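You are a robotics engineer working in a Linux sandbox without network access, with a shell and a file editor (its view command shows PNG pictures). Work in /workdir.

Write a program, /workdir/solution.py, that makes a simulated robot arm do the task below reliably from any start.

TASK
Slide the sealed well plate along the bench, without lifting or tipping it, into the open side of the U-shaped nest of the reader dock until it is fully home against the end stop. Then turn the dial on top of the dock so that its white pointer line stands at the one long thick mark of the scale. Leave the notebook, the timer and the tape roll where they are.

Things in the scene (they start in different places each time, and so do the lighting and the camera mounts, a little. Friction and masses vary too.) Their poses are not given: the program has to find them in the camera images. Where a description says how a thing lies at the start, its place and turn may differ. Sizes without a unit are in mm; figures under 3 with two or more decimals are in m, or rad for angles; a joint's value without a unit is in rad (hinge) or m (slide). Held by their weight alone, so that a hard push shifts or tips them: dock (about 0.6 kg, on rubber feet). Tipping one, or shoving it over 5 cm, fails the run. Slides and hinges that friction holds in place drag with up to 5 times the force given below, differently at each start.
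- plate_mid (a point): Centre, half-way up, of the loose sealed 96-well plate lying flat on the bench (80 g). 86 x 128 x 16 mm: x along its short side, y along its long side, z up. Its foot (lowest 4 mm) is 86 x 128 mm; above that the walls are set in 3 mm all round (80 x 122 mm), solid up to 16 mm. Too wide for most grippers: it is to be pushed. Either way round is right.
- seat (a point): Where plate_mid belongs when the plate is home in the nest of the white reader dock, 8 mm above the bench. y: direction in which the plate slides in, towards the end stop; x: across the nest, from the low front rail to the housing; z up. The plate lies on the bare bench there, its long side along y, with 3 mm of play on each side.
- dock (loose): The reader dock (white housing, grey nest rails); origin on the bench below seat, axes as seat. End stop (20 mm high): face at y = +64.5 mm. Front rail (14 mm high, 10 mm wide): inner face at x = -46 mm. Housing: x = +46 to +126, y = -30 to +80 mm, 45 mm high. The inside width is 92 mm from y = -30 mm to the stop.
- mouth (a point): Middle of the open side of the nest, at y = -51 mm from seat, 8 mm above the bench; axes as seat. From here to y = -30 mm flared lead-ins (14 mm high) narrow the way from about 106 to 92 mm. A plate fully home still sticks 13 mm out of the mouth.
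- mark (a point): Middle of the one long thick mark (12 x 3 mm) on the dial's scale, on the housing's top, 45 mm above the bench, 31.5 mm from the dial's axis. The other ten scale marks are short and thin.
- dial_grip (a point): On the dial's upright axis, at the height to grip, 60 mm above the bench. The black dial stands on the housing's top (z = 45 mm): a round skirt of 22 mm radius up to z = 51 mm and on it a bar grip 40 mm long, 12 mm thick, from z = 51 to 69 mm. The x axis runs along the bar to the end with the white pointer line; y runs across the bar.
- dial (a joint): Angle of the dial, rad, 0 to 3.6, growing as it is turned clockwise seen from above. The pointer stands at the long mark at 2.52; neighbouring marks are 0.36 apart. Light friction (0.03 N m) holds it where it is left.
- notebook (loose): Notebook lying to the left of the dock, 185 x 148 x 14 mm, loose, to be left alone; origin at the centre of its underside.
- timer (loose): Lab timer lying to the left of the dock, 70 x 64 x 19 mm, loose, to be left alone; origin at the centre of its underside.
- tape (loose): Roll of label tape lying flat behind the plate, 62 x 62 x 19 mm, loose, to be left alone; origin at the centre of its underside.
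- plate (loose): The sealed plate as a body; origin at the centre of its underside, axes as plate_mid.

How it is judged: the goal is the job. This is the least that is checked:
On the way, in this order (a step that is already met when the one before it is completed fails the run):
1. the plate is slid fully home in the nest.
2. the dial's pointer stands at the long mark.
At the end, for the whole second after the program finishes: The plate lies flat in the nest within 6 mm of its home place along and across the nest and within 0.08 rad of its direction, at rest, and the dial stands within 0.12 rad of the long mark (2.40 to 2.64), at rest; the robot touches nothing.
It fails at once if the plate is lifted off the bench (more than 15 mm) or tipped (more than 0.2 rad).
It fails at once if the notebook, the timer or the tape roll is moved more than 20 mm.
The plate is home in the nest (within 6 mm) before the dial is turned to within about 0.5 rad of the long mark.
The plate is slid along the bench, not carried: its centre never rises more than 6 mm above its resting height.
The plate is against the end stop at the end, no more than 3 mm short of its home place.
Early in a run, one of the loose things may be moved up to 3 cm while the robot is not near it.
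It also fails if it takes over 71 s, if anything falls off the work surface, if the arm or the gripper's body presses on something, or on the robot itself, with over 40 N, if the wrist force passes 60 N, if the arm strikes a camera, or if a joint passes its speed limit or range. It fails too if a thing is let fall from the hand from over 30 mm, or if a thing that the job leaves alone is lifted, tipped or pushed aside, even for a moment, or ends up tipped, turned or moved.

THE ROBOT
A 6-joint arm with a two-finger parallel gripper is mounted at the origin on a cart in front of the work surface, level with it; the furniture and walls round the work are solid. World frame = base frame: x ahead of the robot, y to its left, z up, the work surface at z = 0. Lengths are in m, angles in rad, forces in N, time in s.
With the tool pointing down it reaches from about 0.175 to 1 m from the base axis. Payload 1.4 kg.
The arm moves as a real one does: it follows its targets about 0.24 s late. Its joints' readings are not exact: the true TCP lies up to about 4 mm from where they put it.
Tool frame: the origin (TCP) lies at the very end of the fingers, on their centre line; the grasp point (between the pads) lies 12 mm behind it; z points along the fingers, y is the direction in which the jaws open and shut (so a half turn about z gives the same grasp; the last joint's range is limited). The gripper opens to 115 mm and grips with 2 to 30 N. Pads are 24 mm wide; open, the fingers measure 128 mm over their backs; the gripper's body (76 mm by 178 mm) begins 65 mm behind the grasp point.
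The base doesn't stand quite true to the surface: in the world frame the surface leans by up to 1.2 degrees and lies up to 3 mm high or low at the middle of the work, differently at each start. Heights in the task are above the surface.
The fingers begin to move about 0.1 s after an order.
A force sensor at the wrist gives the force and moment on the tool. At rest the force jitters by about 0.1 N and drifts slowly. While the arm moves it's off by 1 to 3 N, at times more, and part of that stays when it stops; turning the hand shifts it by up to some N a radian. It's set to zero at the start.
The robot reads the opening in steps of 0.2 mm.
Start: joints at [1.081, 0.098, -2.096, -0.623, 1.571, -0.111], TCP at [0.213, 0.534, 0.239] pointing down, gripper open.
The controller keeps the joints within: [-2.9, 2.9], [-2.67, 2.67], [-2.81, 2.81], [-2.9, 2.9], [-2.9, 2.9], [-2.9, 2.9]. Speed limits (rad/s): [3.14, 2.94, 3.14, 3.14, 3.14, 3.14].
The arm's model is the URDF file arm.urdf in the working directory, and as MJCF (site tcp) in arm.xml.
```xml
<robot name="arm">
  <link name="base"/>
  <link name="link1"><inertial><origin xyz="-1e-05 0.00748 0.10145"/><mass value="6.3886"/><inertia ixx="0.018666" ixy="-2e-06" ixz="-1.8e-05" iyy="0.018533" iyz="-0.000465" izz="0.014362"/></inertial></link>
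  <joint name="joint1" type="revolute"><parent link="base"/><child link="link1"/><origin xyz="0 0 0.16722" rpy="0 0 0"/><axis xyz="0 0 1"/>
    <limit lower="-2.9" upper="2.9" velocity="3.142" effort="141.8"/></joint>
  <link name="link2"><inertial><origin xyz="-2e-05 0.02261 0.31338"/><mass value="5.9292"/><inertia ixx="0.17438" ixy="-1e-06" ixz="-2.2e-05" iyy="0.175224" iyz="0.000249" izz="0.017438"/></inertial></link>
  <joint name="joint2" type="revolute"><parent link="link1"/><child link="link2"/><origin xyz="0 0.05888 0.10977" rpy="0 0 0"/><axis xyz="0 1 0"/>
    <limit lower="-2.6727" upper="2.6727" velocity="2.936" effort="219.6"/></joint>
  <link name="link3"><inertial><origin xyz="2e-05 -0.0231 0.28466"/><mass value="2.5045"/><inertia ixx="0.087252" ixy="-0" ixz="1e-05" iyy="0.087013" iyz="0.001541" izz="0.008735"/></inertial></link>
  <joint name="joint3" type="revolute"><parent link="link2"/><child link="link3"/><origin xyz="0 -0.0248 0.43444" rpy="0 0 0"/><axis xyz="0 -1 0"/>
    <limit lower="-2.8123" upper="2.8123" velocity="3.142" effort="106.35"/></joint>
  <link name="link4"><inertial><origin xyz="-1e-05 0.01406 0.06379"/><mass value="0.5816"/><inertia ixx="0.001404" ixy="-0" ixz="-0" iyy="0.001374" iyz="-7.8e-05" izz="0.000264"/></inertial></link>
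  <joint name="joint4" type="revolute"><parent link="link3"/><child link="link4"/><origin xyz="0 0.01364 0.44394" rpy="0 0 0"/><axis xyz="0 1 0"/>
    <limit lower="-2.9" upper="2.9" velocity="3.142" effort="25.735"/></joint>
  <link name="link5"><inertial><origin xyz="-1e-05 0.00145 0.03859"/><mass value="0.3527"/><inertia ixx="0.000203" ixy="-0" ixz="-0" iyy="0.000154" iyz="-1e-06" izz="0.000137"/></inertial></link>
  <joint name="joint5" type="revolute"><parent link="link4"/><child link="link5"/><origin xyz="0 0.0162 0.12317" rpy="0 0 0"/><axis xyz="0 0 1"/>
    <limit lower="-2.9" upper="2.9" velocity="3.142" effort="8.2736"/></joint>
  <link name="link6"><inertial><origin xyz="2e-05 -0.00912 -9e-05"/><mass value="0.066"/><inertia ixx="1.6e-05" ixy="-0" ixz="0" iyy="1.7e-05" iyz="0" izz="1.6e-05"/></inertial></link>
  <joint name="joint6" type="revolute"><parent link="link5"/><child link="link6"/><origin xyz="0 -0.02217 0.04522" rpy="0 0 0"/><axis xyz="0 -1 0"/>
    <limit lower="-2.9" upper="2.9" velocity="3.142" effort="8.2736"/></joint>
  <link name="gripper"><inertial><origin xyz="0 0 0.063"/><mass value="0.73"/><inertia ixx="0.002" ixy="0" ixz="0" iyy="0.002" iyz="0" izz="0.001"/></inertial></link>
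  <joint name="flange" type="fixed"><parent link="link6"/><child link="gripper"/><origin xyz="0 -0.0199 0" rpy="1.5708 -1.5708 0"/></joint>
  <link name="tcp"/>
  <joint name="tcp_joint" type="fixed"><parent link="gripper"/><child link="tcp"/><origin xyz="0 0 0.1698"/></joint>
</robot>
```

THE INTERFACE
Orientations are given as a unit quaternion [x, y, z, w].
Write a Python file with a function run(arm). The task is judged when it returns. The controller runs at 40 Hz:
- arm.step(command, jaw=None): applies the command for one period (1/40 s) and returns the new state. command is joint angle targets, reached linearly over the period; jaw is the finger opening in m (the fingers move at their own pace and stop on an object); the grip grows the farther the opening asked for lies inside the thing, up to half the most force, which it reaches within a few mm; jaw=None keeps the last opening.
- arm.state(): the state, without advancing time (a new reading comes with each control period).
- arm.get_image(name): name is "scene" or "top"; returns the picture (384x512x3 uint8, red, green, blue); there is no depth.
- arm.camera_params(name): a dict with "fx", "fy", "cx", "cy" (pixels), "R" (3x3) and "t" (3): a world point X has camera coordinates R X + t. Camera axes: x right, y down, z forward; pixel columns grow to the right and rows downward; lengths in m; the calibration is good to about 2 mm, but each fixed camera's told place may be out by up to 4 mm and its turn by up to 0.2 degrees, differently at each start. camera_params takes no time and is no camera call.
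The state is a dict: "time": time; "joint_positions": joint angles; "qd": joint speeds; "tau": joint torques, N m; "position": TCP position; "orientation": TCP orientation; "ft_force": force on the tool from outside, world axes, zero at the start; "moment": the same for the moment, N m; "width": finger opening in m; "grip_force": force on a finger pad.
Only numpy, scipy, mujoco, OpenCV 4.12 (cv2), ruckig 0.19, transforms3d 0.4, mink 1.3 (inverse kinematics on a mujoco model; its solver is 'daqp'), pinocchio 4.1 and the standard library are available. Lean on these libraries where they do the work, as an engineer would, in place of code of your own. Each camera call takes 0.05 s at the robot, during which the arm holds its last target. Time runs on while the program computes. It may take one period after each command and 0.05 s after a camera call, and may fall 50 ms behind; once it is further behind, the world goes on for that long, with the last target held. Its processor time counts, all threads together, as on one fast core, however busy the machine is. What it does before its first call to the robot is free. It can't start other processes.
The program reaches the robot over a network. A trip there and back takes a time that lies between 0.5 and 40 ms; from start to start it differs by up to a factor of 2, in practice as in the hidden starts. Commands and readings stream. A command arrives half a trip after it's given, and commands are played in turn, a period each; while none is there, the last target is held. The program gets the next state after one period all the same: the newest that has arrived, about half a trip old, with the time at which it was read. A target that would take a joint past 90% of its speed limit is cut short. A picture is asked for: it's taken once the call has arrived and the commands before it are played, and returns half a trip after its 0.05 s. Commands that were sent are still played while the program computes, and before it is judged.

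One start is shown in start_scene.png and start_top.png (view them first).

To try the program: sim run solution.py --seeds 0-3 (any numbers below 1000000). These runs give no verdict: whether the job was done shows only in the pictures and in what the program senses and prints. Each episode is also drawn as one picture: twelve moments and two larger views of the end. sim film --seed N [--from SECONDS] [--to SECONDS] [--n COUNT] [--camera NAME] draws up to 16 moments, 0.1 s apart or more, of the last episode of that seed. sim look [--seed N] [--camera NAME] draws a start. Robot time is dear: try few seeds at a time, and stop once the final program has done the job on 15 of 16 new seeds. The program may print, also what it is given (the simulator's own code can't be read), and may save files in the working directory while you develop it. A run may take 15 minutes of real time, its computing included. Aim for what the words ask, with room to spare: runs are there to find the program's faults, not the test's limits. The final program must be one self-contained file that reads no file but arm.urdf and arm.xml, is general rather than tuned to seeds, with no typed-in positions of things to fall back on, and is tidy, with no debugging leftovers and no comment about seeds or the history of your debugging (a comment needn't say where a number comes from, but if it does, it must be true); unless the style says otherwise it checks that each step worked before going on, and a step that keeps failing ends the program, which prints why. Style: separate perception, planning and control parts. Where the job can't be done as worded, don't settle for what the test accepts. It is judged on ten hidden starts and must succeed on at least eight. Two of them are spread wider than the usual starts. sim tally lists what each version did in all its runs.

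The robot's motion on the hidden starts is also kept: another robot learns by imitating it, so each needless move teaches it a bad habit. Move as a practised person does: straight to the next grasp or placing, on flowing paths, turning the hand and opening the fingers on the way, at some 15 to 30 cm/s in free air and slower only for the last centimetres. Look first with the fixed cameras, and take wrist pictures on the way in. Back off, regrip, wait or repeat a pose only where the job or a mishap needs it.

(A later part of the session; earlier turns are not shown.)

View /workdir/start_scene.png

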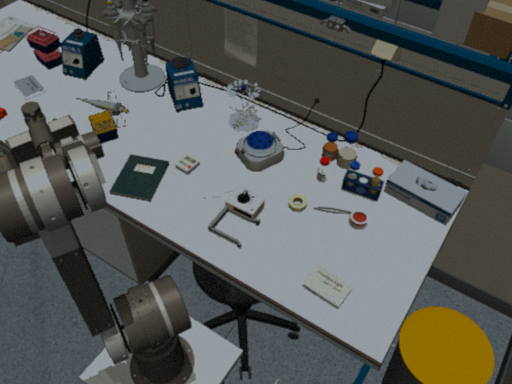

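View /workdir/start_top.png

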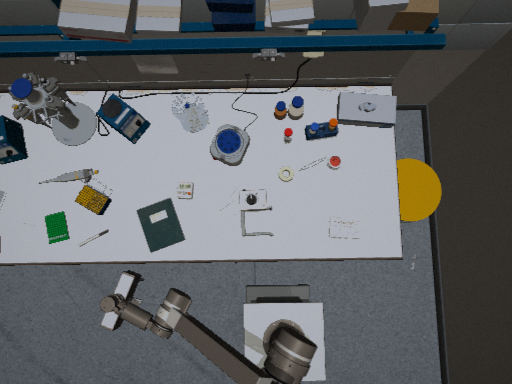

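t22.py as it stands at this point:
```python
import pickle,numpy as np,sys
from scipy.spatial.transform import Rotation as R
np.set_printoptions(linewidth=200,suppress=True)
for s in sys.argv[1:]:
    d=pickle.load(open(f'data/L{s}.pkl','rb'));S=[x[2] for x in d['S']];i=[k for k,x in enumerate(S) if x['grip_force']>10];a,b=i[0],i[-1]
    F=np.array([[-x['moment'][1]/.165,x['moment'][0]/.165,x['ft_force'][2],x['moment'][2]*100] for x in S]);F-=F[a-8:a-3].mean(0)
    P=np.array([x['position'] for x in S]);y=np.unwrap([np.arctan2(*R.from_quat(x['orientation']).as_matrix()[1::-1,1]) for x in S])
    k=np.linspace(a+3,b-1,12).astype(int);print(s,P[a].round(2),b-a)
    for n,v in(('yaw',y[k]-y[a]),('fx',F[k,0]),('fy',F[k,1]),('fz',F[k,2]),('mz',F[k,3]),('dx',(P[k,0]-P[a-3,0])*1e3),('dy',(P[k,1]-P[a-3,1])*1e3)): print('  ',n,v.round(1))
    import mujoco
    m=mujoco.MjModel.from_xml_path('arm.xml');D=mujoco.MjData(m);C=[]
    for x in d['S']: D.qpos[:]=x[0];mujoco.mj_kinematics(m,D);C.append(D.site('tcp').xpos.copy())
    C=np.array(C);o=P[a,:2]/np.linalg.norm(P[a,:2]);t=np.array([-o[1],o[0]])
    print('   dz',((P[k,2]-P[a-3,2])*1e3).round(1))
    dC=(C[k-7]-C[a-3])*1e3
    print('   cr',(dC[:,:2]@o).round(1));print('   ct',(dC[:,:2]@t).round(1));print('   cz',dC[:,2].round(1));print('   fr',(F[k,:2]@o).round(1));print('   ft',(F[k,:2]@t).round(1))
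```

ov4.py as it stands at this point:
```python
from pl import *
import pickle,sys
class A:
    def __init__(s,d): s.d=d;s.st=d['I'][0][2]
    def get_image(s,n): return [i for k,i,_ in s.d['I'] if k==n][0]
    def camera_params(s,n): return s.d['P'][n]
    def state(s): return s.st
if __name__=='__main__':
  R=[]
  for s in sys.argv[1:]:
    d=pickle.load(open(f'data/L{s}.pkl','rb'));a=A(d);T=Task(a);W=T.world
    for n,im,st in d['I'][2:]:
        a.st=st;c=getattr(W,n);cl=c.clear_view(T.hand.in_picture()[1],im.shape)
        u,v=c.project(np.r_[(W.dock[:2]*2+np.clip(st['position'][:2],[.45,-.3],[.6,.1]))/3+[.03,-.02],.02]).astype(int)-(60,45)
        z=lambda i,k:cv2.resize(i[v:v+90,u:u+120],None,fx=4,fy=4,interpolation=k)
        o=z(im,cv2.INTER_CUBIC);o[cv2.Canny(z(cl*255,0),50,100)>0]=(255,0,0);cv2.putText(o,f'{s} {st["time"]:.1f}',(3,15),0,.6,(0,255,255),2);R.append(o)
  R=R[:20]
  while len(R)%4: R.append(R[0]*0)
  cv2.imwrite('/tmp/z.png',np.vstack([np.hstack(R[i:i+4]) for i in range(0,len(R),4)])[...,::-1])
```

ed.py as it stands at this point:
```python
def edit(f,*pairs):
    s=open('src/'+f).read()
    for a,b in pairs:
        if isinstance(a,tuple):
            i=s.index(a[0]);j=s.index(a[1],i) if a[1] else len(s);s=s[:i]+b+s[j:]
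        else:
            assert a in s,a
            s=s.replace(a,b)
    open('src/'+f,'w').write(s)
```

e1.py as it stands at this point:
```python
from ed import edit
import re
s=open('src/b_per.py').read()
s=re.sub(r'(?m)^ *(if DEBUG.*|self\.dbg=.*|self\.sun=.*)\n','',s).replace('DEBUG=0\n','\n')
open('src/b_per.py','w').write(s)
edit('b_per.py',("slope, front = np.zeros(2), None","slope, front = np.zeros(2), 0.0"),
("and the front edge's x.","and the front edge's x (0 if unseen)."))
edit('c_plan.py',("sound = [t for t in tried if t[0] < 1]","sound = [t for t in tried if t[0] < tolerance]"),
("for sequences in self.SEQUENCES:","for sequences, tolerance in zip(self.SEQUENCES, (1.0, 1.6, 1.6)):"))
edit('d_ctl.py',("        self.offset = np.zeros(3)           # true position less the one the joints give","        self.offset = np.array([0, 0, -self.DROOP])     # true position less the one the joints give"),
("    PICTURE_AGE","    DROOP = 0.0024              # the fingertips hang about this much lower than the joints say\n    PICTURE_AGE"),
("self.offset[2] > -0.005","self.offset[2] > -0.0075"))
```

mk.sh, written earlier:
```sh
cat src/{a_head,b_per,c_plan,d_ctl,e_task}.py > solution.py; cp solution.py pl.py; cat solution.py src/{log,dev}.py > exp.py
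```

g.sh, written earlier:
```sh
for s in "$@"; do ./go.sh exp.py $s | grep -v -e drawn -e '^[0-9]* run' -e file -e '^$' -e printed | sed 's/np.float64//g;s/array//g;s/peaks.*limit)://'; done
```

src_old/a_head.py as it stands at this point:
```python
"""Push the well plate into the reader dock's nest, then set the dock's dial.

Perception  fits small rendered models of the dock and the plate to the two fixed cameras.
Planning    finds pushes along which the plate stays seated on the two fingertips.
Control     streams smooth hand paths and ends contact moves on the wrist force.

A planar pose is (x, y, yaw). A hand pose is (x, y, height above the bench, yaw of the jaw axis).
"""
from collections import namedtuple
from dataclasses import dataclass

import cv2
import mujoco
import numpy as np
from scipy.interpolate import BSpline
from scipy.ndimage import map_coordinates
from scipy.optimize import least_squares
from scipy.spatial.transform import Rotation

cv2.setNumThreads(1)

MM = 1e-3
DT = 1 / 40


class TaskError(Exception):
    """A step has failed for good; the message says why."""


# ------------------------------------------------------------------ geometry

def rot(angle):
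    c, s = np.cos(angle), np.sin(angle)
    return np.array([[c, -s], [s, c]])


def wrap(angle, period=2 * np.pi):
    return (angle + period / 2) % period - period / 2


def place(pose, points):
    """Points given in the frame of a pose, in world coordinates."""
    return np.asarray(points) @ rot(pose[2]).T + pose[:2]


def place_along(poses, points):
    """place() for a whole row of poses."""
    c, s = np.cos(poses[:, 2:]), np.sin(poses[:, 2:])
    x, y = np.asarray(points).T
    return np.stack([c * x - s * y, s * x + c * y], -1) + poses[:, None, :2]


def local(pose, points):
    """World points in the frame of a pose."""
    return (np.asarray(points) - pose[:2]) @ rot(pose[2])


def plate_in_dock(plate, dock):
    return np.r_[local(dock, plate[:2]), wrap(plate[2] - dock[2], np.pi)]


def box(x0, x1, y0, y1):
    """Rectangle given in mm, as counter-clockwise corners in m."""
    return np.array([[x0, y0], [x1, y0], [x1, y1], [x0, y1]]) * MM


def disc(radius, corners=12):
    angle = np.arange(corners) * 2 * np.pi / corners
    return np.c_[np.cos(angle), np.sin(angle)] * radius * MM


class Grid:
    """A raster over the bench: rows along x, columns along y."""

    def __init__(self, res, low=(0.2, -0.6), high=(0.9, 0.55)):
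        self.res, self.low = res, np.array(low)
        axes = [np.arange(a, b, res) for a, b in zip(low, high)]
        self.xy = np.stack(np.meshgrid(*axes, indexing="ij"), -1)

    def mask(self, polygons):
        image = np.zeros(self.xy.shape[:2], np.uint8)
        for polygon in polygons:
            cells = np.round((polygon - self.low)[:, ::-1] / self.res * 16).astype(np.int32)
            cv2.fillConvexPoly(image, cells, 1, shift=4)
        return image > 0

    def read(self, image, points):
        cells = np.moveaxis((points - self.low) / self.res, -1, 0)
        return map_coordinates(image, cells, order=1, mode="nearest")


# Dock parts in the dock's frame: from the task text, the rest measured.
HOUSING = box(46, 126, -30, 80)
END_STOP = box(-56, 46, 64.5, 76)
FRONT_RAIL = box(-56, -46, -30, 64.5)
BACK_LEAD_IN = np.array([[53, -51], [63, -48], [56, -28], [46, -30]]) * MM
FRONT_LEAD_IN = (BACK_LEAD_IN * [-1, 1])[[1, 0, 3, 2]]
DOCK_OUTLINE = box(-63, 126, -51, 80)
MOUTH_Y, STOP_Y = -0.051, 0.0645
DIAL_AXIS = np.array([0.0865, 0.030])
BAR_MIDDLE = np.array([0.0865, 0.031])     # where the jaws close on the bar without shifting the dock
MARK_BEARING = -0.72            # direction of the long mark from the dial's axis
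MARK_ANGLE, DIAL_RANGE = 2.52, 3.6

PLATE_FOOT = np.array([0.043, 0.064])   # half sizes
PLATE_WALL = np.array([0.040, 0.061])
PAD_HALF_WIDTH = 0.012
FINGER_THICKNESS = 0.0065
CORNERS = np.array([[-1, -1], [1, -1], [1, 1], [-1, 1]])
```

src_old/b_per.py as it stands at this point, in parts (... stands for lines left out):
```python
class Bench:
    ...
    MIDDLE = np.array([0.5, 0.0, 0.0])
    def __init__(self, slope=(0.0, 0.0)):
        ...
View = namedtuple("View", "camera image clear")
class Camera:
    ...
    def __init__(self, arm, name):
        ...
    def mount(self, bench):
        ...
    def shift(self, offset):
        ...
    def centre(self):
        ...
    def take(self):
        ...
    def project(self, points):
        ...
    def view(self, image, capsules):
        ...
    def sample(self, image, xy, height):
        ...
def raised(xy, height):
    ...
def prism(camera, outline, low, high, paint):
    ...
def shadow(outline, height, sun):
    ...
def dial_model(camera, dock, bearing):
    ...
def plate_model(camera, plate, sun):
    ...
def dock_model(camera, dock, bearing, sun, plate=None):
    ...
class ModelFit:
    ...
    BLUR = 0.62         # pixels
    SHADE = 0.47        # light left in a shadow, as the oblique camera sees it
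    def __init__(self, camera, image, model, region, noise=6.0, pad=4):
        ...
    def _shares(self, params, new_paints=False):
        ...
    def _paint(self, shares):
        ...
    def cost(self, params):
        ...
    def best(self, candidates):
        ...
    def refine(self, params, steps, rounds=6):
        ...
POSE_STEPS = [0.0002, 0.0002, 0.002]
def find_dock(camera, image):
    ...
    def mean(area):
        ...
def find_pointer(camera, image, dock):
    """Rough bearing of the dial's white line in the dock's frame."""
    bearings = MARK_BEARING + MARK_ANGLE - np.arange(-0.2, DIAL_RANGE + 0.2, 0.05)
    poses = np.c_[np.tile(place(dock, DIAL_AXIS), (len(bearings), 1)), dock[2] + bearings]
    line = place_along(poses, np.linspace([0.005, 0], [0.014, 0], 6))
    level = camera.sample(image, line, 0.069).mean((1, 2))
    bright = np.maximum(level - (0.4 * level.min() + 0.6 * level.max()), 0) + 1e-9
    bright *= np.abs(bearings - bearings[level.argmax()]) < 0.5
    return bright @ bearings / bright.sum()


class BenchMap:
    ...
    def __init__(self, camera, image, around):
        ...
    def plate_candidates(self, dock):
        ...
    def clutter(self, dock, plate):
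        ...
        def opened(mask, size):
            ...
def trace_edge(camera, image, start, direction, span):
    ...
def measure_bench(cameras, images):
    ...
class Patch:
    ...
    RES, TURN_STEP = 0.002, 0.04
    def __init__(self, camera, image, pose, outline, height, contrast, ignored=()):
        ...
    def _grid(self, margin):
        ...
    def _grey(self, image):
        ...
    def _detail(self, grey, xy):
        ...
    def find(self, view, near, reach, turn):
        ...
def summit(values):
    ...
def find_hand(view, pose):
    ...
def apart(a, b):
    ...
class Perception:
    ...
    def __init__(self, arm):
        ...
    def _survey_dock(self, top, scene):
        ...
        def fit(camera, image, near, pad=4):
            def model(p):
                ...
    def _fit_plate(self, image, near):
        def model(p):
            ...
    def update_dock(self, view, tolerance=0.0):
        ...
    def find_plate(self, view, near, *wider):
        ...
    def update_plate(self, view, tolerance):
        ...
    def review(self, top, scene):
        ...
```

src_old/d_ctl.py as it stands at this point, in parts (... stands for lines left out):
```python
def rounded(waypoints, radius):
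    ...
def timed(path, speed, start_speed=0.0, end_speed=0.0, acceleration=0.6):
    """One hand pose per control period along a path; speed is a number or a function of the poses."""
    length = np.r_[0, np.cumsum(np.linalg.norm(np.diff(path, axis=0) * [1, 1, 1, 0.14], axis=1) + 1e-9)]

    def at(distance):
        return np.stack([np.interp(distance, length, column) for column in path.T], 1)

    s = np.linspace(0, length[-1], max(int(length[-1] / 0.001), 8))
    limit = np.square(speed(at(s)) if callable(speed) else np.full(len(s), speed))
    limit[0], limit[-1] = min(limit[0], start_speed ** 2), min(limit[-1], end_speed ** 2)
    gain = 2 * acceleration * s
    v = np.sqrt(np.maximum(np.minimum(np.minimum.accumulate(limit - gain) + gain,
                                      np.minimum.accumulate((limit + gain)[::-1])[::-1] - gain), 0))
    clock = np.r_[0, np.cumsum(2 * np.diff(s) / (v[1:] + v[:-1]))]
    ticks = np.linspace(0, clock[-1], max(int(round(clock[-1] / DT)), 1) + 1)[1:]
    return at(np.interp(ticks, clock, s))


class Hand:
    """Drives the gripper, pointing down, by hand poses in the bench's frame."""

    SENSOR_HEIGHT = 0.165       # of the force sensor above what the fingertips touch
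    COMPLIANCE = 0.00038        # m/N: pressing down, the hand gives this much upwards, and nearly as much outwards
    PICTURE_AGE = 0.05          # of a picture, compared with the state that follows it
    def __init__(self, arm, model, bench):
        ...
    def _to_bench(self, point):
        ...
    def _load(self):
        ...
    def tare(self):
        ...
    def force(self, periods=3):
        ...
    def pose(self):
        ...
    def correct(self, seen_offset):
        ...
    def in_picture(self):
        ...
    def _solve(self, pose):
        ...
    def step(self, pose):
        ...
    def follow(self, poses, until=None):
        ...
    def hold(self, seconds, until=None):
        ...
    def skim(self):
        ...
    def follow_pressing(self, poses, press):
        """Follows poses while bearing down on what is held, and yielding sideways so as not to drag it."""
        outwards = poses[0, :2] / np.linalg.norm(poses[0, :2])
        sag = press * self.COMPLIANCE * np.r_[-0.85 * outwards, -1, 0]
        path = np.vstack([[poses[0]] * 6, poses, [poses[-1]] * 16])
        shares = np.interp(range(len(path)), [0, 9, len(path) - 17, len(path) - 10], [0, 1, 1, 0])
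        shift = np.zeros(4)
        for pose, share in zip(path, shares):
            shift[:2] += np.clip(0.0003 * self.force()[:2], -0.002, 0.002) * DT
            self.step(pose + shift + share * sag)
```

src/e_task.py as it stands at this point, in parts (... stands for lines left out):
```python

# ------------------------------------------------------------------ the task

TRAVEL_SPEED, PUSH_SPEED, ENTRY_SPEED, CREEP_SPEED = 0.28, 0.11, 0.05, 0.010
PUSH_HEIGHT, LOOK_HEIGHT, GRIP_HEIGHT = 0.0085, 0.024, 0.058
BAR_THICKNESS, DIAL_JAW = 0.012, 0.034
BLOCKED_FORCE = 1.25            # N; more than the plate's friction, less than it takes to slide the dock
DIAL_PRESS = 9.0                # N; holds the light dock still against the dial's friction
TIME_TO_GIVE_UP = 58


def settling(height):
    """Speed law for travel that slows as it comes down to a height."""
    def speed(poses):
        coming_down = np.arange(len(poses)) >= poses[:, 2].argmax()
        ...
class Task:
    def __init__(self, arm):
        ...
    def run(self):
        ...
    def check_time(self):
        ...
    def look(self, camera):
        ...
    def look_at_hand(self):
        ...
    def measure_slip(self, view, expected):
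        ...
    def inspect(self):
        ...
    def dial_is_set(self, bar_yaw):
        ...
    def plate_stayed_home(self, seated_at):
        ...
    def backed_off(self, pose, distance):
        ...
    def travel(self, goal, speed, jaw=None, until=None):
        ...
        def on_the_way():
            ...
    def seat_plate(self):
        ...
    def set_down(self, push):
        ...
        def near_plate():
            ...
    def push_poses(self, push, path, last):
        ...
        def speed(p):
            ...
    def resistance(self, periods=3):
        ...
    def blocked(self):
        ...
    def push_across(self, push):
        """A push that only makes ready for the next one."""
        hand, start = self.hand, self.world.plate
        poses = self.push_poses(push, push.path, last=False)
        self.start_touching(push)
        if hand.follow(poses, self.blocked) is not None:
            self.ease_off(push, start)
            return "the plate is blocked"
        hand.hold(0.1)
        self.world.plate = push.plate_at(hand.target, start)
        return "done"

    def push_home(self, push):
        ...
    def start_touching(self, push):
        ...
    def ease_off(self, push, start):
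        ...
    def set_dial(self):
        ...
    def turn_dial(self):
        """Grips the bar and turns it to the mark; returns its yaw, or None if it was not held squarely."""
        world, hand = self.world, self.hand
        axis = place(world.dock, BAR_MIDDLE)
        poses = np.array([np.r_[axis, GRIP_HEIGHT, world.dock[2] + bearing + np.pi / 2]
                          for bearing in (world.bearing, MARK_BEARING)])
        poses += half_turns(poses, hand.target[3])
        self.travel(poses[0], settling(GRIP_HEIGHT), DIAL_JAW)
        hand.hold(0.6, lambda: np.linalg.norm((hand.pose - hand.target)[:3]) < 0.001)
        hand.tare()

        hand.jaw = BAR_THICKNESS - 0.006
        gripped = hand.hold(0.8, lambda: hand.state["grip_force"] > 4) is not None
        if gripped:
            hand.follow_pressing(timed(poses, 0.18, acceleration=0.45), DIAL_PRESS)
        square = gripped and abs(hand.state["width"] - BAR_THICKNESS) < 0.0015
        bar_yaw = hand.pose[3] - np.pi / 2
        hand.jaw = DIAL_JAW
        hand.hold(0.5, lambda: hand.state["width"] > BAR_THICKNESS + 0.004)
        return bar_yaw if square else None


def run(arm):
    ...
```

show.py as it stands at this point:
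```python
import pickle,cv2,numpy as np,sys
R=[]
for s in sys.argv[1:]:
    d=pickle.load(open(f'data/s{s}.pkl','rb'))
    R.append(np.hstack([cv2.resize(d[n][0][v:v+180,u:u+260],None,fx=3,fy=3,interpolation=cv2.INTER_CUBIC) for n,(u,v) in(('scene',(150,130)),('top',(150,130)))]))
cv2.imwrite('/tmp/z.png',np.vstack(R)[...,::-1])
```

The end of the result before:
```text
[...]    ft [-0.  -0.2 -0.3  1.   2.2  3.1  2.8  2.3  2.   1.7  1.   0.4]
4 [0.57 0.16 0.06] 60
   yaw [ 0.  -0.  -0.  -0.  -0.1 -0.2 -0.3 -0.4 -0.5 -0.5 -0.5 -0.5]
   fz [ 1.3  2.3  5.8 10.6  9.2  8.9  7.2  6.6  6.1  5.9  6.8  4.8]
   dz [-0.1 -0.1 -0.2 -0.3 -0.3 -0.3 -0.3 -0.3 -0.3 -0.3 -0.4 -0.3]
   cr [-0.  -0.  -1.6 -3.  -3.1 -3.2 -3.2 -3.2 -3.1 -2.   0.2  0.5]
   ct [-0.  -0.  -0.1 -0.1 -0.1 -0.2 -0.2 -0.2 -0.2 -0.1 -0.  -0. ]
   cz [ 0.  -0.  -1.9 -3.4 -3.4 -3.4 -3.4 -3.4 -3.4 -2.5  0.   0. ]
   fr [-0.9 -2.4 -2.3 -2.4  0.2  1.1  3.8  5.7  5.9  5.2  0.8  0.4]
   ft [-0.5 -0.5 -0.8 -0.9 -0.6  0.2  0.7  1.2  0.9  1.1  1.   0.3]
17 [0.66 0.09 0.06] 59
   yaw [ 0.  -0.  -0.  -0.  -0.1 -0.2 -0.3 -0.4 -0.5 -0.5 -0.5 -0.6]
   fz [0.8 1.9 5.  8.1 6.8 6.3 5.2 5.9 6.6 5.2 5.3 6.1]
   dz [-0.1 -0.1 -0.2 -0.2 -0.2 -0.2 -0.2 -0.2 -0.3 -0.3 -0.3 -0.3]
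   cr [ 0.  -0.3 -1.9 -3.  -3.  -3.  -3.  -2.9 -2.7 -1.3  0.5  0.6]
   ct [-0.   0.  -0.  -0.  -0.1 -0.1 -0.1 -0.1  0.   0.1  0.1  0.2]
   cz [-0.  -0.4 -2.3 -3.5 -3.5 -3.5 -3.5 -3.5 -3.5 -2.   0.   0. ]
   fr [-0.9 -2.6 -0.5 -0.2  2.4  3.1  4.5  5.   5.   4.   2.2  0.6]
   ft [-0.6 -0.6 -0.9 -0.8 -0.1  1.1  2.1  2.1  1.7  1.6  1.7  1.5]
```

```bash
cd /workdir && sed -i 's/BAR_MIDDLE = np.array(\[0.0865, 0.031\])/BAR_MIDDLE = np.array([0.0890, 0.031])/' src/a_head.py && bash mk.sh && bash g.sh 25 46 57| grep -v -e '^    0 find' -e update_dock;  python t22.py 25 46 57| grep -e '^[0-9]' -e fr -e ft -e fz -e yaw; python sumup.py 25 46 57
```

```text
seed 25: ran (20.74 s, 0.9 s of it while the program computed)
   {'wrist_N': 14.21, 'joint_speed': 0.4}
    dock [ 0.473  0.014 -0.06 ] 0.53
    0 plan ([0.045, -0.324, 0.019], [0])
    3.58 find ('scene', 'plate', 0.012, [-0.0, -0.0, 1.8], 0.96)
    5.2 find_hand [-3.  -6.9]
    5.2 find ('top', 'plate', 0.012, [0.2, 0.2, 7.2], 0.88)
    5.2 find ('top', 'dock', 0.01, [10.3, 7.8, -40.0], 0.0)
    5.2 find ('top', 'dock', 0.05, [-15.7, 18.8, 1.9], 0.92)
    5.2 plan ([0.06, -0.343, 0.017], [0])
    6.28 find_hand [-0.6  0. ]
    6.28 find ('top', 'plate', 0.012, [0.0, 0.1, 5.4], 0.87)
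    6.28 find ('top', 'dock', 0.01, [0.0, 0.0, 0.1], 0.92)
    8.77 find ('top', 'plate', 0.012, [1.3, 5.7, -10.4], 0.87)
    8.77 find ('top', 'dock', 0.01, [0.0, 0.0, -0.3], 0.92)
    12.38 ease_off (([-1.1, -2.9, -0.2]), ([-0.0036, -0.0069, -0.0044]))
    12.38 find_hand [-1.2  2.7]
    12.38 find ('top', 'dock', 0.01, [-0.5, 0.9, -7.9], 0.89)
    19.18 find ('top', 'dock', 0.01, [0.1, 0.9, -8.6], 0.8)
    19.18 find ('scene', 'plate', 0.012, [0.9, 4.5, -12.7], 0.71)
    19.18 inspect (([ 0.2, -0.3,  3.6]), (0.131))
    19.18 dial_is_set ((0.019), np.True_, 'w', [0.011895])
    done: the plate is home and the pointer stands at the long mark
seed 46: ran (26.57 s, 1.24 s of it while the program computed)
   {'wrist_N': 8.6, 'joint_speed': 0.45}
    dock [ 0.599 -0.015  0.047] 0.05
    0 plan ([-0.051, -0.162, -0.022], [-1, 0])
    3.4 find ('scene', 'plate', 0.012, [0.0, 0.1, -2.0], 0.98)
    4.57 find_hand [ 0.3 -6. ]
    4.57 find ('top', 'plate', 0.012, [-0.9, 0.1, 10.6], 0.61)
    4.57 find ('top', 'dock', 0.01, [-1.4, 8.7, 80.0], 0.0)
    4.57 find ('top', 'dock', 0.05, [-3.0, 14.9, 2.9], 0.93)
    4.57 plan ([-0.048, -0.177, -0.024], [-1, 0])
    8.59 find_hand [0. 0.]
    8.59 find ('top', 'plate', 0.012, [-4.6, 0.2, -10.1], 0.57)
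    8.59 find ('top', 'dock', 0.01, [-0.1, 0.0, 0.7], 0.94)
    12.89 ease_off (([ 3.1, -0.8, -0.1]), ([ 0.0003, -0.006 , -0.0024]))
    12.89 find_hand [-0.3  0.3]
    12.89 find ('top', 'dock', 0.01, [-0.2, 0.8, -2.0], 0.91)
    19.77 find ('top', 'dock', 0.01, [-0.2, 2.4, -15.2], 0.89)
    19.77 find ('scene', 'plate', 0.012, [-5.0, 1.4, -12.2], 0.63)
    19.77 inspect (([-1.4, -2.6,  4.9]), (0.063))
    19.77 dial_is_set ((0.025), np.True_, 'w', [0.011895])
    the plate is no longer against the stop: pushing it home again
    19.77 plan ([-0.001, -0.003, 0.005], [0])
    20.77 find ('scene', 'plate', 0.012, [-0.0, 0.1, 0.5], 0.64)
    22.42 find_hand [ 1.5 -0.3]
    22.42 find ('top', 'plate', 0.012, [-0.1, 1.5, 15.5], 0.67)
    22.42 find ('top', 'dock', 0.01, [-0.1, 0.2, -2.2], 0.86)
    24.35 ease_off (([-1.3,  0. ,  4.8]), ([ 0.0015, -0.0053, -0.0024]))
    24.35 find_hand [-0.9 -0.3]
    24.35 find ('top', 'dock', 0.01, [-0.2, 0.5, -4.0], 0.85)
    done: the plate is home and the pointer stands at the long mark
seed 57: ran (23.07 s, 1.77 s of it while the program computed)
   {'wrist_N': 9.28, 'joint_speed': 0.44}
    dock [ 0.592  0.027 -0.07 ] 0.35
    0 plan ([-0.136, -0.155, 0.598], [-1, 0])
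    3.64 find ('scene', 'plate', 0.012, [-0.1, -0.0, -1.1], 0.98)
    4.97 find_hand [ 0.  -3.3]
    4.97 find ('top', 'plate', 0.012, [0.0, 0.2, -6.7], 0.72)
    4.97 find ('top', 'dock', 0.01, [2.2, -0.5, 23.9], 0.36)
    4.97 find ('top', 'dock', 0.05, [1.7, 25.6, -0.3], 0.95)
    4.97 plan ([-0.138, -0.181, 0.599], [-1, 0])
    10.03 find_hand [ 0.6 -0.9]
    10.03 find ('top', 'plate', 0.012, [-4.7, -2.9, -9.6], 0.85)
    10.03 find ('top', 'dock', 0.01, [-0.0, -0.0, -0.4], 0.96)
    14.08 ease_off (([3.3, 0.3, 0. ]), ([ 0.0006, -0.0042, -0.0024]))
    14.08 find_hand [-0.3 -0.3]
    14.08 find ('top', 'dock', 0.01, [-0.1, 0.3, -2.7], 0.95)
    21.5 find ('top', 'dock', 0.01, [-0.2, 0.1, -3.3], 0.88)
    21.5 find ('scene', 'plate', 0.012, [-7.0, 0.6, -7.7], 0.62)
    21.5 inspect (([-3.4,  0.4, -1.7]), (0.179))
    21.5 dial_is_set ((0.013), np.True_, 'w', [0.011895])
    done: the plate is home and the pointer stands at the long mark
25 [0.56 0.06 0.06] 82
   yaw [ 0.  -0.  -0.  -0.1 -0.2 -0.4 -0.7 -0.9 -1.1 -1.2 -1.2 -1.2]
   fz [ 0.5  2.7 12.5 13.3 11.2 11.6 10.1  8.5  9.1  8.4  9.3  4.5]
   fr [-0.5 -2.5 -5.  -4.5 -1.3 -1.2  0.2  1.5  1.2  2.  -0.4  0.5]
   ft [-1.1 -1.2 -1.4 -1.7 -1.4 -1.4 -1.5 -1.5 -1.5 -1.3 -1.8 -1.9]
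46 [0.68 0.04 0.06] 66
   yaw [ 0.  -0.  -0.  -0.  -0.1 -0.3 -0.4 -0.6 -0.7 -0.7 -0.8 -0.8]
   fz [0.7 1.  6.6 7.8 8.4 7.5 6.9 7.7 7.3 6.6 6.1 5.5]
   fr [-0.5 -1.6 -1.1 -0.1  0.2  0.7  1.7  2.2  3.2  2.5 -0.8 -1.8]
   ft [-0.7 -0.6 -0.3 -0.2  0.1  0.4  0.6  0.8  0.9  0.9  0.1 -0.1]
57 [0.69 0.08 0.06] 76
   yaw [-0.  -0.  -0.  -0.1 -0.2 -0.4 -0.6 -0.8 -0.9 -1.  -1.1 -1.1]
   fz [0.3 1.4 7.7 8.9 6.4 8.  6.3 6.2 6.4 5.4 3.8 3.5]
   fr [-0.2 -2.1 -2.3 -1.6  0.8  0.1  3.   3.6  4.5  4.1  3.9  3.8]
   ft [-1.8 -2.1 -3.1 -3.  -2.3 -1.4 -0.7 -0.3 -0.2 -0.3 -0.2  1.3]
25 T 19.2 plate [-2.8  0.3 -0.4] dial err 0.014 w 11.9 dock in turn [ 0.   0.9 -8.7] dial drag [0.3 0.2] at stop [-0.4  0.9 -7.6]
46 T 25.2 plate [-1.5 -2.1 23. ] dial err 0.024 w 11.9 dock in turn [-0.   0.4 -2.3] dial drag [0.  0.2] at stop [-0.1  0.2 -2.4]
57 T 21.5 plate [-2.5  0.8  9.2] dial err 0.008 w 11.9 dock in turn [-0.2  0.1 -3.5] dial drag [-0.1 -0.2] at stop [-0.1  0.3 -2. ]
```

```bash
cd /workdir && cat > t23.py <<'E'
import pl
from ov4 import *
np.set_printoptions(linewidth=200,suppress=True)
def fp(c,im,dock,e):
    d=np.r_[place(dock,e),dock[2]];return find_pointer(c,im,d)
Es=[(0,0),(.001,0),(.002,0),(.0025,.001),(.001,.001),(.002,.001),(.003,0)]
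out=[]
for s in (14,52,56,4,7,17,25,57):
    d=pickle.load(open(f'data/L{s}.pkl','rb'));a=A(d);T=Task(a);W=T.world;H=T.hand
    b0=[fp(W.top,Camera.take(W.top) if 0 else cv2.GaussianBlur(d['I'][0][1].astype('f')+1,(0,0),.5),W.dock,e) for e in Es]
    sc=W.scene;a.get_image=lambda n:d['I'][1][1];im=sc.take()
    m=lambda p:dock_model(sc,np.r_[W.dock[:2]+p[1:3],W.dock[2]],p[0],p[3:]);x=np.r_[b0[0],0,0,0,0]
    bs=ModelFit(sc,im,m,dial_model(sc,W.dock,b0[0])[1:],pad=2).refine(x,[.02,.0002,.0002,0,0],10)
    for n,im,st in [x for x in d['I'][2:] if x[0]=='top']:
        a.st=st;a.get_image=lambda n:im;v,_=T.look(W.top);W.update_dock(v)
    S=[x[2] for x in d['S']];H.state=[x for x in S if x['grip_force']>10][-1];true=MARK_BEARING+wrap(H.pose[3]-np.pi/2-W.dock[2]-MARK_BEARING,np.pi)
    r=np.array([fp(W.top,v.image,W.dock,e)-true for e in Es]);out.append(r)
    print(s,r.round(2),round(b0[0],2),(np.array(b0)-bs[0]).round(2),(bs[1:3]*1e3).round(1))
print(np.mean(out,0).round(2),np.std(out,0).round(2))
E
python t23.py
```

```text
14 [ 0.04 -0.03 -0.1  -0.21 -0.11 -0.18 -0.17] 0.27 [-0.    0.02  0.04 -0.04 -0.07 -0.05  0.06] [-1.7 -1.8]
52 [ 0.1   0.03 -0.04 -0.16 -0.06 -0.13 -0.1 ] 0.46 [-0.1  -0.03  0.02 -0.05 -0.12 -0.07  0.07] [-0.8 -3.6]
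56 [ 0.21  0.15  0.09 -0.02  0.07  0.01  0.03] 0.13 [-0.03 -0.    0.02 -0.08 -0.13 -0.09  0.04] [-2.5 -1.1]
4 [ 0.2   0.13  0.07 -0.05  0.05 -0.01 -0.  ] 0.0 [-0.   -0.   -0.   -0.11 -0.11 -0.11 -0.  ] [-1.5 -2.4]
7 [ 0.18  0.12  0.05 -0.06  0.03 -0.03 -0.01] 0.02 [-0.07 -0.07 -0.06 -0.15 -0.16 -0.15 -0.05] [-1.8 -2.2]
17 [ 0.14  0.09  0.03 -0.08  0.01 -0.05 -0.02] -0.02 [-0.14 -0.14 -0.14 -0.23 -0.23 -0.24 -0.15] [-1.6 -1.6]
25 [ 0.12  0.04 -0.02 -0.14 -0.03 -0.1  -0.09] 0.53 [-0.05  0.    0.06  0.   -0.08 -0.03  0.11] [-1.6 -2.2]
57 [ 0.17  0.11  0.05 -0.07  0.03 -0.03 -0.01] 0.35 [-0.07 -0.03  0.01 -0.06 -0.13 -0.08  0.06] [-2.4 -1.5]
[ 0.14  0.08  0.02 -0.1  -0.   -0.07 -0.05] [0.05 0.06 0.06 0.06 0.06 0.06 0.06]
```

```bash
cd /workdir && cat > e1.py <<'E'
from ed import edit
edit('a_head.py',("MARK_BEARING =","POINTER_PIVOT = np.array([0.0885, 0.030])  # what the white line, on top of the bar, is seen to turn about\nMARK_BEARING ="))
edit('b_per.py',("np.tile(place(dock, DIAL_AXIS), (len(bearings)","np.tile(place(dock, POINTER_PIVOT), (len(bearings)"))
edit('d_ctl.py',(("    COMPLIANCE =","    DROOP"),"    COMPLIANCE = 0.00105        # m/N at 1 m reach: how much the hand gives upwards when it presses down\n"),
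(("        outwards = poses[0, :2] /","        path = np.vstack([[poses[0]]"),'''        reach = np.linalg.norm(poses[0, :2])
        sag = -press * self.COMPLIANCE * np.r_[0.53 * poses[0, :2], reach ** 2, 0]  # it gives outwards too
'''),("np.clip(0.0003 * self.force()[:2], -0.002, 0.002)","np.clip(0.0004 * self.force()[:2], -0.0025, 0.0025)"))
edit('e_task.py',("DIAL_PRESS = 9.0 ","DIAL_PRESS = 11.0"))
E
python e1.py; bash mk.sh && bash g.sh 46 15 11| grep -v -e '^    0 find' -e update_dock;  python t22.py 46 15 11| grep -e '^[0-9]' -e fr -e ft -e fz -e yaw -e mz; python sumup.py 46 15 11
```

```text
seed 46: ran (26.93 s, 1.53 s of it while the program computed)
   {'wrist_N': 14.66, 'joint_speed': 0.45}
    dock [ 0.599 -0.015  0.046] 0.12
    0 plan ([-0.051, -0.162, -0.02], [-1, 0])
    3.68 find ('scene', 'plate', 0.012, [0.0, 0.1, -2.5], 0.98)
    4.85 find_hand [ 0.3 -6. ]
    4.85 find ('top', 'plate', 0.012, [-0.9, 0.1, 12.0], 0.6)
    4.85 find ('top', 'dock', 0.01, [-1.4, 8.7, 80.0], 0.0)
    4.85 find ('top', 'dock', 0.05, [-3.0, 14.9, 2.7], 0.93)
    4.85 plan ([-0.048, -0.177, -0.023], [-1, 0])
    8.96 find_hand [-0.3 -0.3]
    8.96 find ('top', 'plate', 0.012, [-4.7, 0.3, -9.5], 0.57)
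    8.96 find ('top', 'dock', 0.01, [-0.1, 0.0, 0.7], 0.94)
    13.27 ease_off (([ 3.2, -0.8, -0.1]), ([ 0.    , -0.0063, -0.0024]))
    13.27 find_hand [0.9 0.6]
    13.27 find ('top', 'dock', 0.01, [-0.4, 1.0, -4.1], 0.91)
    20.27 find ('top', 'dock', 0.01, [-0.2, 2.1, -11.2], 0.89)
    20.27 find ('scene', 'plate', 0.012, [-5.0, 1.9, -10.5], 0.64)
    20.27 inspect (([-1.2, -2. ,  4.7]), (-0.058))
    20.27 dial_is_set ((0.021), np.True_, 'w', [0.011895])
    the plate is no longer against the stop: pushing it home again
    20.27 plan ([-0.001, -0.002, 0.005], [0])
    21.26 find ('scene', 'plate', 0.012, [0.0, -0.0, 0.4], 0.64)
    22.9 find_hand [ 0.9 -0.6]
    22.9 find ('top', 'plate', 0.012, [0.1, 1.3, 15.3], 0.64)
    22.9 find ('top', 'dock', 0.01, [-0.1, 0.1, -2.2], 0.86)
    24.72 ease_off (([-1.2, -0.2,  4.5]), ([ 0.0018, -0.0058, -0.0024]))
    24.72 find_hand [-1.5  0.6]
    24.72 find ('top', 'dock', 0.01, [-0.2, 0.5, -4.3], 0.84)
    done: the plate is home and the pointer stands at the long mark
seed 15: ran (22.47 s, 1.06 s of it while the program computed)
   {'wrist_N': 13.47, 'joint_speed': 0.4}
    dock [ 0.47   0.237 -0.194] 0.39
    0 plan ([0.211, -0.45, 0.106], [0])
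    3.77 find ('scene', 'plate', 0.012, [-10.9, 8.7, 80.0], 0.0)
    3.77 find ('scene', 'plate', 0.04, [-10.0, -24.5, 2.1], 0.95)
    3.77 plan ([0.203, -0.475, 0.109], [0])
    5.6 find_hand [ 0.3 -2.7]
    5.6 find ('top', 'plate', 0.012, [0.6, 0.3, 11.8], 0.51)
    5.6 find ('top', 'dock', 0.01, [-0.1, 0.0, -0.3], 1.0)
    9.75 find ('top', 'plate', 0.012, [3.3, 1.6, -2.6], 0.52)
    9.75 find ('top', 'dock', 0.01, [-0.1, 0.0, -0.4], 1.0)
    13.88 ease_off (([-3.6, -0.3, -0.1]), ([ 0.0003, -0.0027, -0.0024]))
    13.88 find_hand [-0.9  3. ]
    13.88 find ('top', 'dock', 0.01, [-0.3, 0.5, -3.8], 0.96)
    20.91 find ('top', 'dock', 0.01, [-0.1, -0.1, -3.1], 0.94)
    20.91 find ('scene', 'plate', 0.012, [2.5, -0.3, -8.5], 0.73)
    20.91 inspect (([-0.6, -1.1, -1.8]), (0.037))
    20.91 dial_is_set ((0.013), np.True_, 'w', [0.011712])
    done: the plate is home and the pointer stands at the long mark
seed 11: ran (19.15 s, 1.08 s of it while the program computed)
   {'wrist_N': 13.47, 'joint_speed': 0.37}
    dock [ 0.392  0.228 -0.203] -0.1
    0 plan ([0.083, -0.273, 0.252], [0])
    2.88 find ('scene', 'plate', 0.012, [4.6, -12.2, -38.9], 0.03)
    2.88 find ('scene', 'plate', 0.04, [4.6, -21.1, -1.3], 0.96)
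    2.88 plan ([0.092, -0.293, 0.251], [0])
    4.67 find_hand [-6.9 -3.3]
    4.67 find ('top', 'plate', 0.012, [-0.0, 0.1, -4.6], 0.97)
    4.67 find ('top', 'dock', 0.01, [-0.1, -0.0, -0.6], 1.0)
    6.81 find ('top', 'plate', 0.012, [0.8, 0.0, -6.4], 0.97)
    6.81 find ('top', 'dock', 0.01, [-0.0, 0.0, -0.4], 1.0)
    10.99 ease_off (([-2.2,  1.1, -0. ]), ([-0.0069, -0.0033, -0.0024]))
    10.99 find_hand [0.  0.3]
    10.99 find ('top', 'dock', 0.01, [-0.2, 0.5, -4.7], 0.98)
    17.62 find ('top', 'dock', 0.01, [0.1, -0.4, -0.9], 0.93)
    17.62 find ('scene', 'plate', 0.012, [0.4, -0.5, 21.2], 0.83)
    17.62 inspect (([-1.7,  0.5, 26.8]), (0.058))
    17.62 dial_is_set ((0.01), np.True_, 'w', [0.011712])
    done: the plate is home and the pointer stands at the long mark
46 [0.68 0.04 0.06] 69
   yaw [ 0.  -0.  -0.  -0.  -0.1 -0.3 -0.4 -0.6 -0.7 -0.8 -0.8 -0.8]
   fz [ 0.6  1.   9.7 13.5 14.7 13.4 12.  11.  10.9 10.   9.4  6.8]
   mz [ 8.5  7.9  8.   8.7  8.9  9.7 11.3 11.5  9.9 10.2  8.7  8.7]
   fr [-0.8 -1.7 -3.  -2.5 -1.9  0.3  2.2  3.4  4.2  3.6 -1.6 -1.9]
   ft [-0.7 -0.6  0.1  0.6  0.9  1.7  2.5  2.6  2.3  1.4  0.6  0. ]
15 [0.56 0.25 0.07] 78
   yaw [-0.  -0.  -0.  -0.1 -0.2 -0.4 -0.6 -0.8 -0.9 -1.1 -1.1 -1.1]
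   fz [ 0.6  2.1 11.9 12.2 12.4 10.  10.9  8.5  9.2  8.9 11.8  8. ]
   mz [-12.2 -11.1  -6.4  16.1  15.6  14.9  14.7  14.8  14.2  13.   14.4  14.2]
   fr [-0.3 -2.4 -4.  -1.9 -0.6  1.6  2.8  4.2  4.7  3.2 -3.9 -3.9]
   ft [ 0.8  1.   1.7  1.   2.3  2.3  2.5  2.4  1.5  1.2  0.5 -0.2]
11 [0.49 0.25 0.06] 62
   yaw [ 0.  -0.  -0.  -0.  -0.1 -0.2 -0.3 -0.5 -0.6 -0.6 -0.6 -0.6]
   fz [ 1.   2.4  9.8 13.3 12.8 11.8 10.1  9.8  9.3 10.   8.9  6.3]
   mz [-8.3 -8.  -5.6 11.6 12.2 12.8 12.4 12.3 12.4 13.8 12.  11. ]
   fr [-0.4 -2.4 -4.5 -4.  -2.5 -0.7  0.7  1.8  2.1  1.7 -2.  -1.3]
   ft [ 0.5  0.8  1.2  1.1  0.9  1.1  1.2  1.3  1.3  0.3 -0.3 -0.8]
46 T 25.6 plate [-1.2 -1.5 16.4] dial err 0.020 w 11.9 dock in turn [-0.1  0.4 -2.5] dial drag [0.  0.2] at stop [-0.1  0.1 -2.2]
15 T 20.9 plate [-0.5  0.7 13.6] dial err 0.007 w 11.7 dock in turn [-0.1  0.  -3.6] dial drag [ 0.  -0.3] at stop [-0.2  0.4 -2.8]
11 T 17.6 plate [-2.3  0.3  4.5] dial err 0.005 w 11.7 dock in turn [ 0.1 -0.5 -0.3] dial drag [ 0.1 -0.5] at stop [-0.2  0.6 -5. ]
```

```bash
cd /workdir && cat > e1.py <<'E'
from ed import edit
edit('a_head.py',(("BAR_MIDDLE =","MARK_BEARING ="),"BAR_MIDDLE = np.array([0.0887, 0.030])     # what the bar is seen, and felt, to turn about\n"))
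edit('b_per.py',("POINTER_PIVOT","BAR_MIDDLE"))
edit('e_task.py',("for bearing in (world.bearing, MARK_BEARING)])","for bearing in (world.bearing + GRIP_LEAD, MARK_BEARING)])"),
("TIME_TO_GIVE_UP =","GRIP_LEAD = 0.05                # rad; if the closing jaws twist the dock, then towards the plate\nTIME_TO_GIVE_UP ="),
("hand.hold(0.1)","hand.hold(0.2)"))
E
python e1.py; bash mk.sh; cat > t24.py <<'E'
from pl import *
import pickle,time,sys
class A:
    def __init__(s,d): s.d=d
    def get_image(s,n): return s.d[n][0]
    def camera_params(s,n): return s.d[n+'_p']
rng=np.random.default_rng(0)
for s in range(60):
    d=pickle.load(open(f'data/s{s}.pkl','rb'));P=Perception(A(d));pl=PushPlanner(P.grid,P.clutter,P.front_edge)
    g=Grid(.003);v=P.scene.sample(d['scene'][0].astype('f'),g.xy,.016);y=np.log((v[...,0]+v[...,1]+2)/(2*v[...,2]+2))*(v[...,1]>.85*v[...,0])
    r=np.hypot(*np.mgrid[-12:13,-12:13])*3;sc=correlate(y.astype('f'),((r>18)&(r<29))*1.-(r>33)*.5-(r<8)*1.);tape=g.xy[np.unravel_index(sc.argmax(),sc.shape)]
    o=[]
    for k in range(4):
        a=rng.uniform(0,7);dp=np.r_[.03*np.cos(a),.03*np.sin(a),0]
        try:
            t=time.time();R=pl.plan(P.plate+dp*(k==1)+dp*(k==3),P.dock+dp*(k==2));t=time.time()-t
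        except TaskError as e: o.append('FAIL');continue
        pts=[]
        for p in R:
            w=p.jaw/2+.0065;b=p.standoff+.012
            pts+=[place_along(p.path,np.vstack([(pl.RIM[:,::-1] if p.face%2 else pl.RIM)*p.half_size(PLATE_FOOT),[[-w,-b],[w,-b]]])).reshape(-1,2),place(p.path[0],[[w,-b-.014],[-w,-b-.014]])]
        o.append(([p.face for p in R],int(1e3*np.linalg.norm(np.vstack(pts)-tape,axis=1).min()-31),round(t,1)))
    print(s,tape.round(2),o)
E
OMP_NUM_THREADS=1 python t24.py
```

```text
0 [0.74 0.01] [([1, 0], 98, 0.2), 'FAIL', ([1, 0], 98, 0.3), ([1, 0], 68, 0.2)]
1 [ 0.73 -0.  ] [([0], 86, 0.0), ([0], 79, 0.0), ([0], 96, 0.0), ([0], 83, 0.0)]
2 [0.74 0.01] [([0], 105, 0.1), ([1, 0], 102, 0.6), ([0], 103, 0.0), ([1, 0], 105, 0.6)]
3 [ 0.74 -0.03] [([-1, 0], 117, 0.1), ([0], 118, 0.1), ([-1, 0], 107, 0.1), ([-1, 0], 116, 0.2)]
4 [ 0.72 -0.04] [([1, 0], 83, 0.1), ([1, 0], 109, 0.1), ([1, 0], 83, 0.1), ([1, 0], 112, 0.4)]
5 [0.69 0.  ] [([0], 200, 0.0), ([0], 179, 0.0), ([0], 200, 0.0), ([0], 205, 0.0)]
6 [ 0.71 -0.01] [([1, 0], 178, 0.2), ([0], 142, 0.1), ([0], 125, 0.0), ([1, 0], 153, 0.2)]
7 [0.74 0.01] [([-1, 0], 138, 0.5), ([-1, 0], 124, 0.6), ([-1, 0], 141, 0.5), ([-1, 0], 144, 0.6)]
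8 [ 0.71 -0.02] [([0], 111, 0.0), ([0], 107, 0.0), ([0], 122, 0.0), ([0], 117, 0.0)]
9 [ 0.73 -0.  ] [([1, 0], 74, 0.1), ([1, 0], 46, 0.2), ([1, 0], 74, 0.1), ([1, 0], 81, 0.1)]
10 [ 0.72 -0.  ] [([0], 156, 0.0), ([0], 157, 0.0), ([0], 167, 0.0), ([0], 157, 0.0)]
11 [ 0.69 -0.02] [([0], 199, 0.0), ([1, 0], 135, 0.3), ([0], 194, 0.0), ([0], 211, 0.0)]
12 [ 0.74 -0.03] [([1, 0], 91, 0.2), ([1, 0], 75, 0.2), ([1, 0], 91, 0.2), ([1, 0], 84, 0.2)]
13 [0.68 0.03] [([1, 0], 95, 0.2), ([1, 0], 69, 0.2), ([1, 0], 95, 0.3), ([1, 0], 66, 0.2)]
14 [0.7  0.03] [([-1, 0], 175, 0.1), ([0], 175, 0.0), ([-1, 0], 169, 0.1), ([0], 175, 0.1)]
15 [ 0.67 -0.01] [([0], 65, 0.0), ([0], 49, 0.0), ([0], 58, 0.0), ([0], 88, 0.1)]
16 [ 0.72 -0.01] [([0], 179, 0.0), ([0], 188, 0.0), ([0], 178, 0.0), ([0], 149, 0.0)]
17 [ 0.74 -0.04] [([0], 117, 0.0), ([0], 117, 0.0), ([0], 127, 0.0), ([0], 117, 0.0)]
18 [ 0.72 -0.  ] [([0], 133, 0.0), ([0], 132, 0.0), ([0], 158, 0.0), ([0], 133, 0.0)]
19 [ 0.73 -0.01] [([-1, 0], 139, 0.4), ([0], 143, 0.1), ([-1, 0], 115, 0.5), ([-1, 0], 143, 0.5)]
20 [ 0.72 -0.01] [([0], 205, 0.0), ([0], 227, 0.0), ([1, 0], 170, 0.1), ([0], 190, 0.0)]
21 [0.75 0.02] [([1, 0], 140, 0.2), ([1, 0], 153, 0.2), ([1, 0], 140, 0.5), ([1, 0], 115, 0.2)]
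22 [ 0.74 -0.03] [([-1, 0], 102, 0.3), ([-1, 0], 99, 0.3), ([-1, 0], 74, 0.4), ([-1, 0], 98, 0.6)]
23 [ 0.75 -0.02] [([1, 0], 117, 0.1), ([1, 0], 109, 0.3), ([1, 0], 117, 0.1), ([1, 0], 92, 0.1)]
24 [ 0.9  -0.18] [([1, 0], 220, 0.3), ([-1, 1, 0], 136, 1.1), ([1, 0], 220, 0.5), ([1, 0], 191, 0.3)]
25 [0.7 0. ] [([0], 164, 0.0), ([0], 164, 0.0), ([0], 148, 0.0), ([0], 164, 0.0)]
26 [ 0.7  -0.01] [([-1, 0], 81, 0.1), ([-1, 0], 81, 0.1), ([-1, 0], 109, 0.1), ([-1, 0], 80, 0.1)]
27 [0.7  0.02] [([-1, 0], 154, 0.6), ([0], 154, 0.0), ([-1, 0], 163, 0.4), ([0], 142, 0.1)]
28 [ 0.25 -0.6 ] [([0], 378, 0.0), ([0], 402, 0.0), ([0], 378, 0.0), ([0], 351, 0.0)]
29 [ 0.7  -0.02] [([1, 0], 91, 0.2), ([2, 1, 0], 43, 1.7), ([1, 0], 91, 0.2), ([2, 1, 0], 42, 1.9)]
30 [ 0.25 -0.59] [([1, 0], 319, 0.4), ([0], 311, 0.0), ([0], 323, 0.0), ([0], 294, 0.0)]
31 [ 0.73 -0.02] [([1, 0], 160, 0.4), ([1, 0], 160, 0.4), ([0], 132, 0.0), ([1, 0], 160, 0.5)]
32 [ 0.9  -0.18] [([-1, 0], 320, 0.4), ([-1, 0], 322, 0.2), ([-1, 0], 337, 0.4), ([-1, 0], 322, 0.1)]
33 [ 0.25 -0.59] [([0], 272, 0.0), ([0], 242, 0.0), ([0], 272, 0.0), ([0], 260, 0.0)]
34 [ 0.67 -0.02] [([0], 86, 0.0), ([0], 85, 0.0), ([0], 57, 0.0), ([0], 85, 0.0)]
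35 [0.73 0.01] [([0], 97, 0.0), ([0], 123, 0.1), ([0], 97, 0.0), ([1, 0], 38, 0.1)]
36 [0.75 0.  ] [([0], 199, 0.0), ([0], 172, 0.0), ([0], 193, 0.0), ([0], 182, 0.0)]
37 [0.76 0.  ] [([1, 0], 196, 0.2), ([1, 0], 186, 0.3), ([1, 0], 166, 0.4), ([1, 0], 196, 0.4)]
38 [0.72 0.  ] [([0], 111, 0.0), ([0], 125, 0.0), ([0], 110, 0.0), ([0], 117, 0.0)]
39 [ 0.75 -0.01] [([1, 0], 101, 0.3), ([1, 0], 71, 0.3), ([1, 0], 101, 0.2), ([1, 0], 73, 0.4)]
40 [0.71 0.01] [([0], 115, 0.1), ([0], 121, 0.0), ([1, 0], 148, 0.4), ([1, 0], 121, 0.4)]
41 [0.68 0.02] [([-1, 0], 32, 0.1), ([-1, 0], 32, 0.1), ([-1, 0], 37, 0.1), ([-1, 0], 32, 0.2)]
42 [0.7  0.02] [([0], 164, 0.0), ([0], 164, 0.0), ([0], 185, 0.0), ([0], 164, 0.0)]
43 [ 0.75 -0.03] [([0], 218, 0.0), ([0], 217, 0.0), ([0], 188, 0.0), ([0], 217, 0.0)]
44 [0.73 0.01] [([0], 78, 0.0), ([-1, 0], 62, 0.4), ([0], 49, 0.0), ([0], 78, 0.0)]
45 [0.71 0.02] [([1, 0], 176, 0.5), ([1, 0], 156, 0.5), ([1, 0], 176, 0.4), ([1, 0], 198, 0.5)]
46 [0.84 0.05] [([-1, 0], 201, 0.4), ([-1, 0], 201, 0.4), ([0], 218, 0.1), ([-1, 0], 201, 0.5)]
47 [0.76 0.01] [([0], 129, 0.0), ([0], 151, 0.0), ([0], 126, 0.0), ([0], 154, 0.0)]
48 [ 0.72 -0.01] [([1, 0], 113, 0.2), ([1, 0], 93, 0.2), ([1, 0], 113, 0.4), ([1, 0], 131, 0.5)]
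49 [0.71 0.  ] [([-1, 0], 112, 0.5), ([-1, 0], 112, 0.4), ([-1, 0], 85, 0.5), ([-1, 0], 112, 0.4)]
50 [ 0.73 -0.01] [([0], 166, 0.0), ([0], 166, 0.0), ([0], 166, 0.0), ([0], 166, 0.0)]
51 [ 0.71 -0.03] [([0], 88, 0.0), ([0], 88, 0.0), ([-1, 0], 64, 0.2), ([0], 89, 0.1)]
52 [ 0.73 -0.02] [([1, 0], 115, 0.3), ([0], 55, 0.1), ([0], 57, 0.1), ([0], 81, 0.0)]
53 [ 0.73 -0.04] [([-1, 0], 78, 0.5), ([0], 150, 0.1), ([-1, 0], 66, 0.3), ([-1, 0], 91, 0.3)]
54 [ 0.75 -0.05] [([1, 0], 146, 0.2), ([1, 0], 168, 0.4), ([1, 0], 147, 0.2), ([1, 0], 154, 0.2)]
55 [0.7  0.02] [([0], 146, 0.0), ([0], 146, 0.0), ([0], 122, 0.1), ([0], 146, 0.0)]
56 [ 0.68 -0.02] [([0], 76, 0.0), ([0], 83, 0.0), ([0], 86, 0.0), ([0], 61, 0.0)]
57 [ 0.76 -0.07] [([-1, 0], 99, 0.3), ([-1, 0], 99, 0.3), ([1, -1, 0], 88, 2.3), ([-1, 0], 99, 0.3)]
58 [ 0.71 -0.02] [([1, 0], 234, 0.6), ([1, 0], 234, 0.2), ([0], 182, 0.0), ([0], 206, 0.0)]
59 [ 0.68 -0.02] [([0], 77, 0.0), ([1, 0], 39, 0.2), ([0], 75, 0.0), ([0], 47, 0.0)]
```

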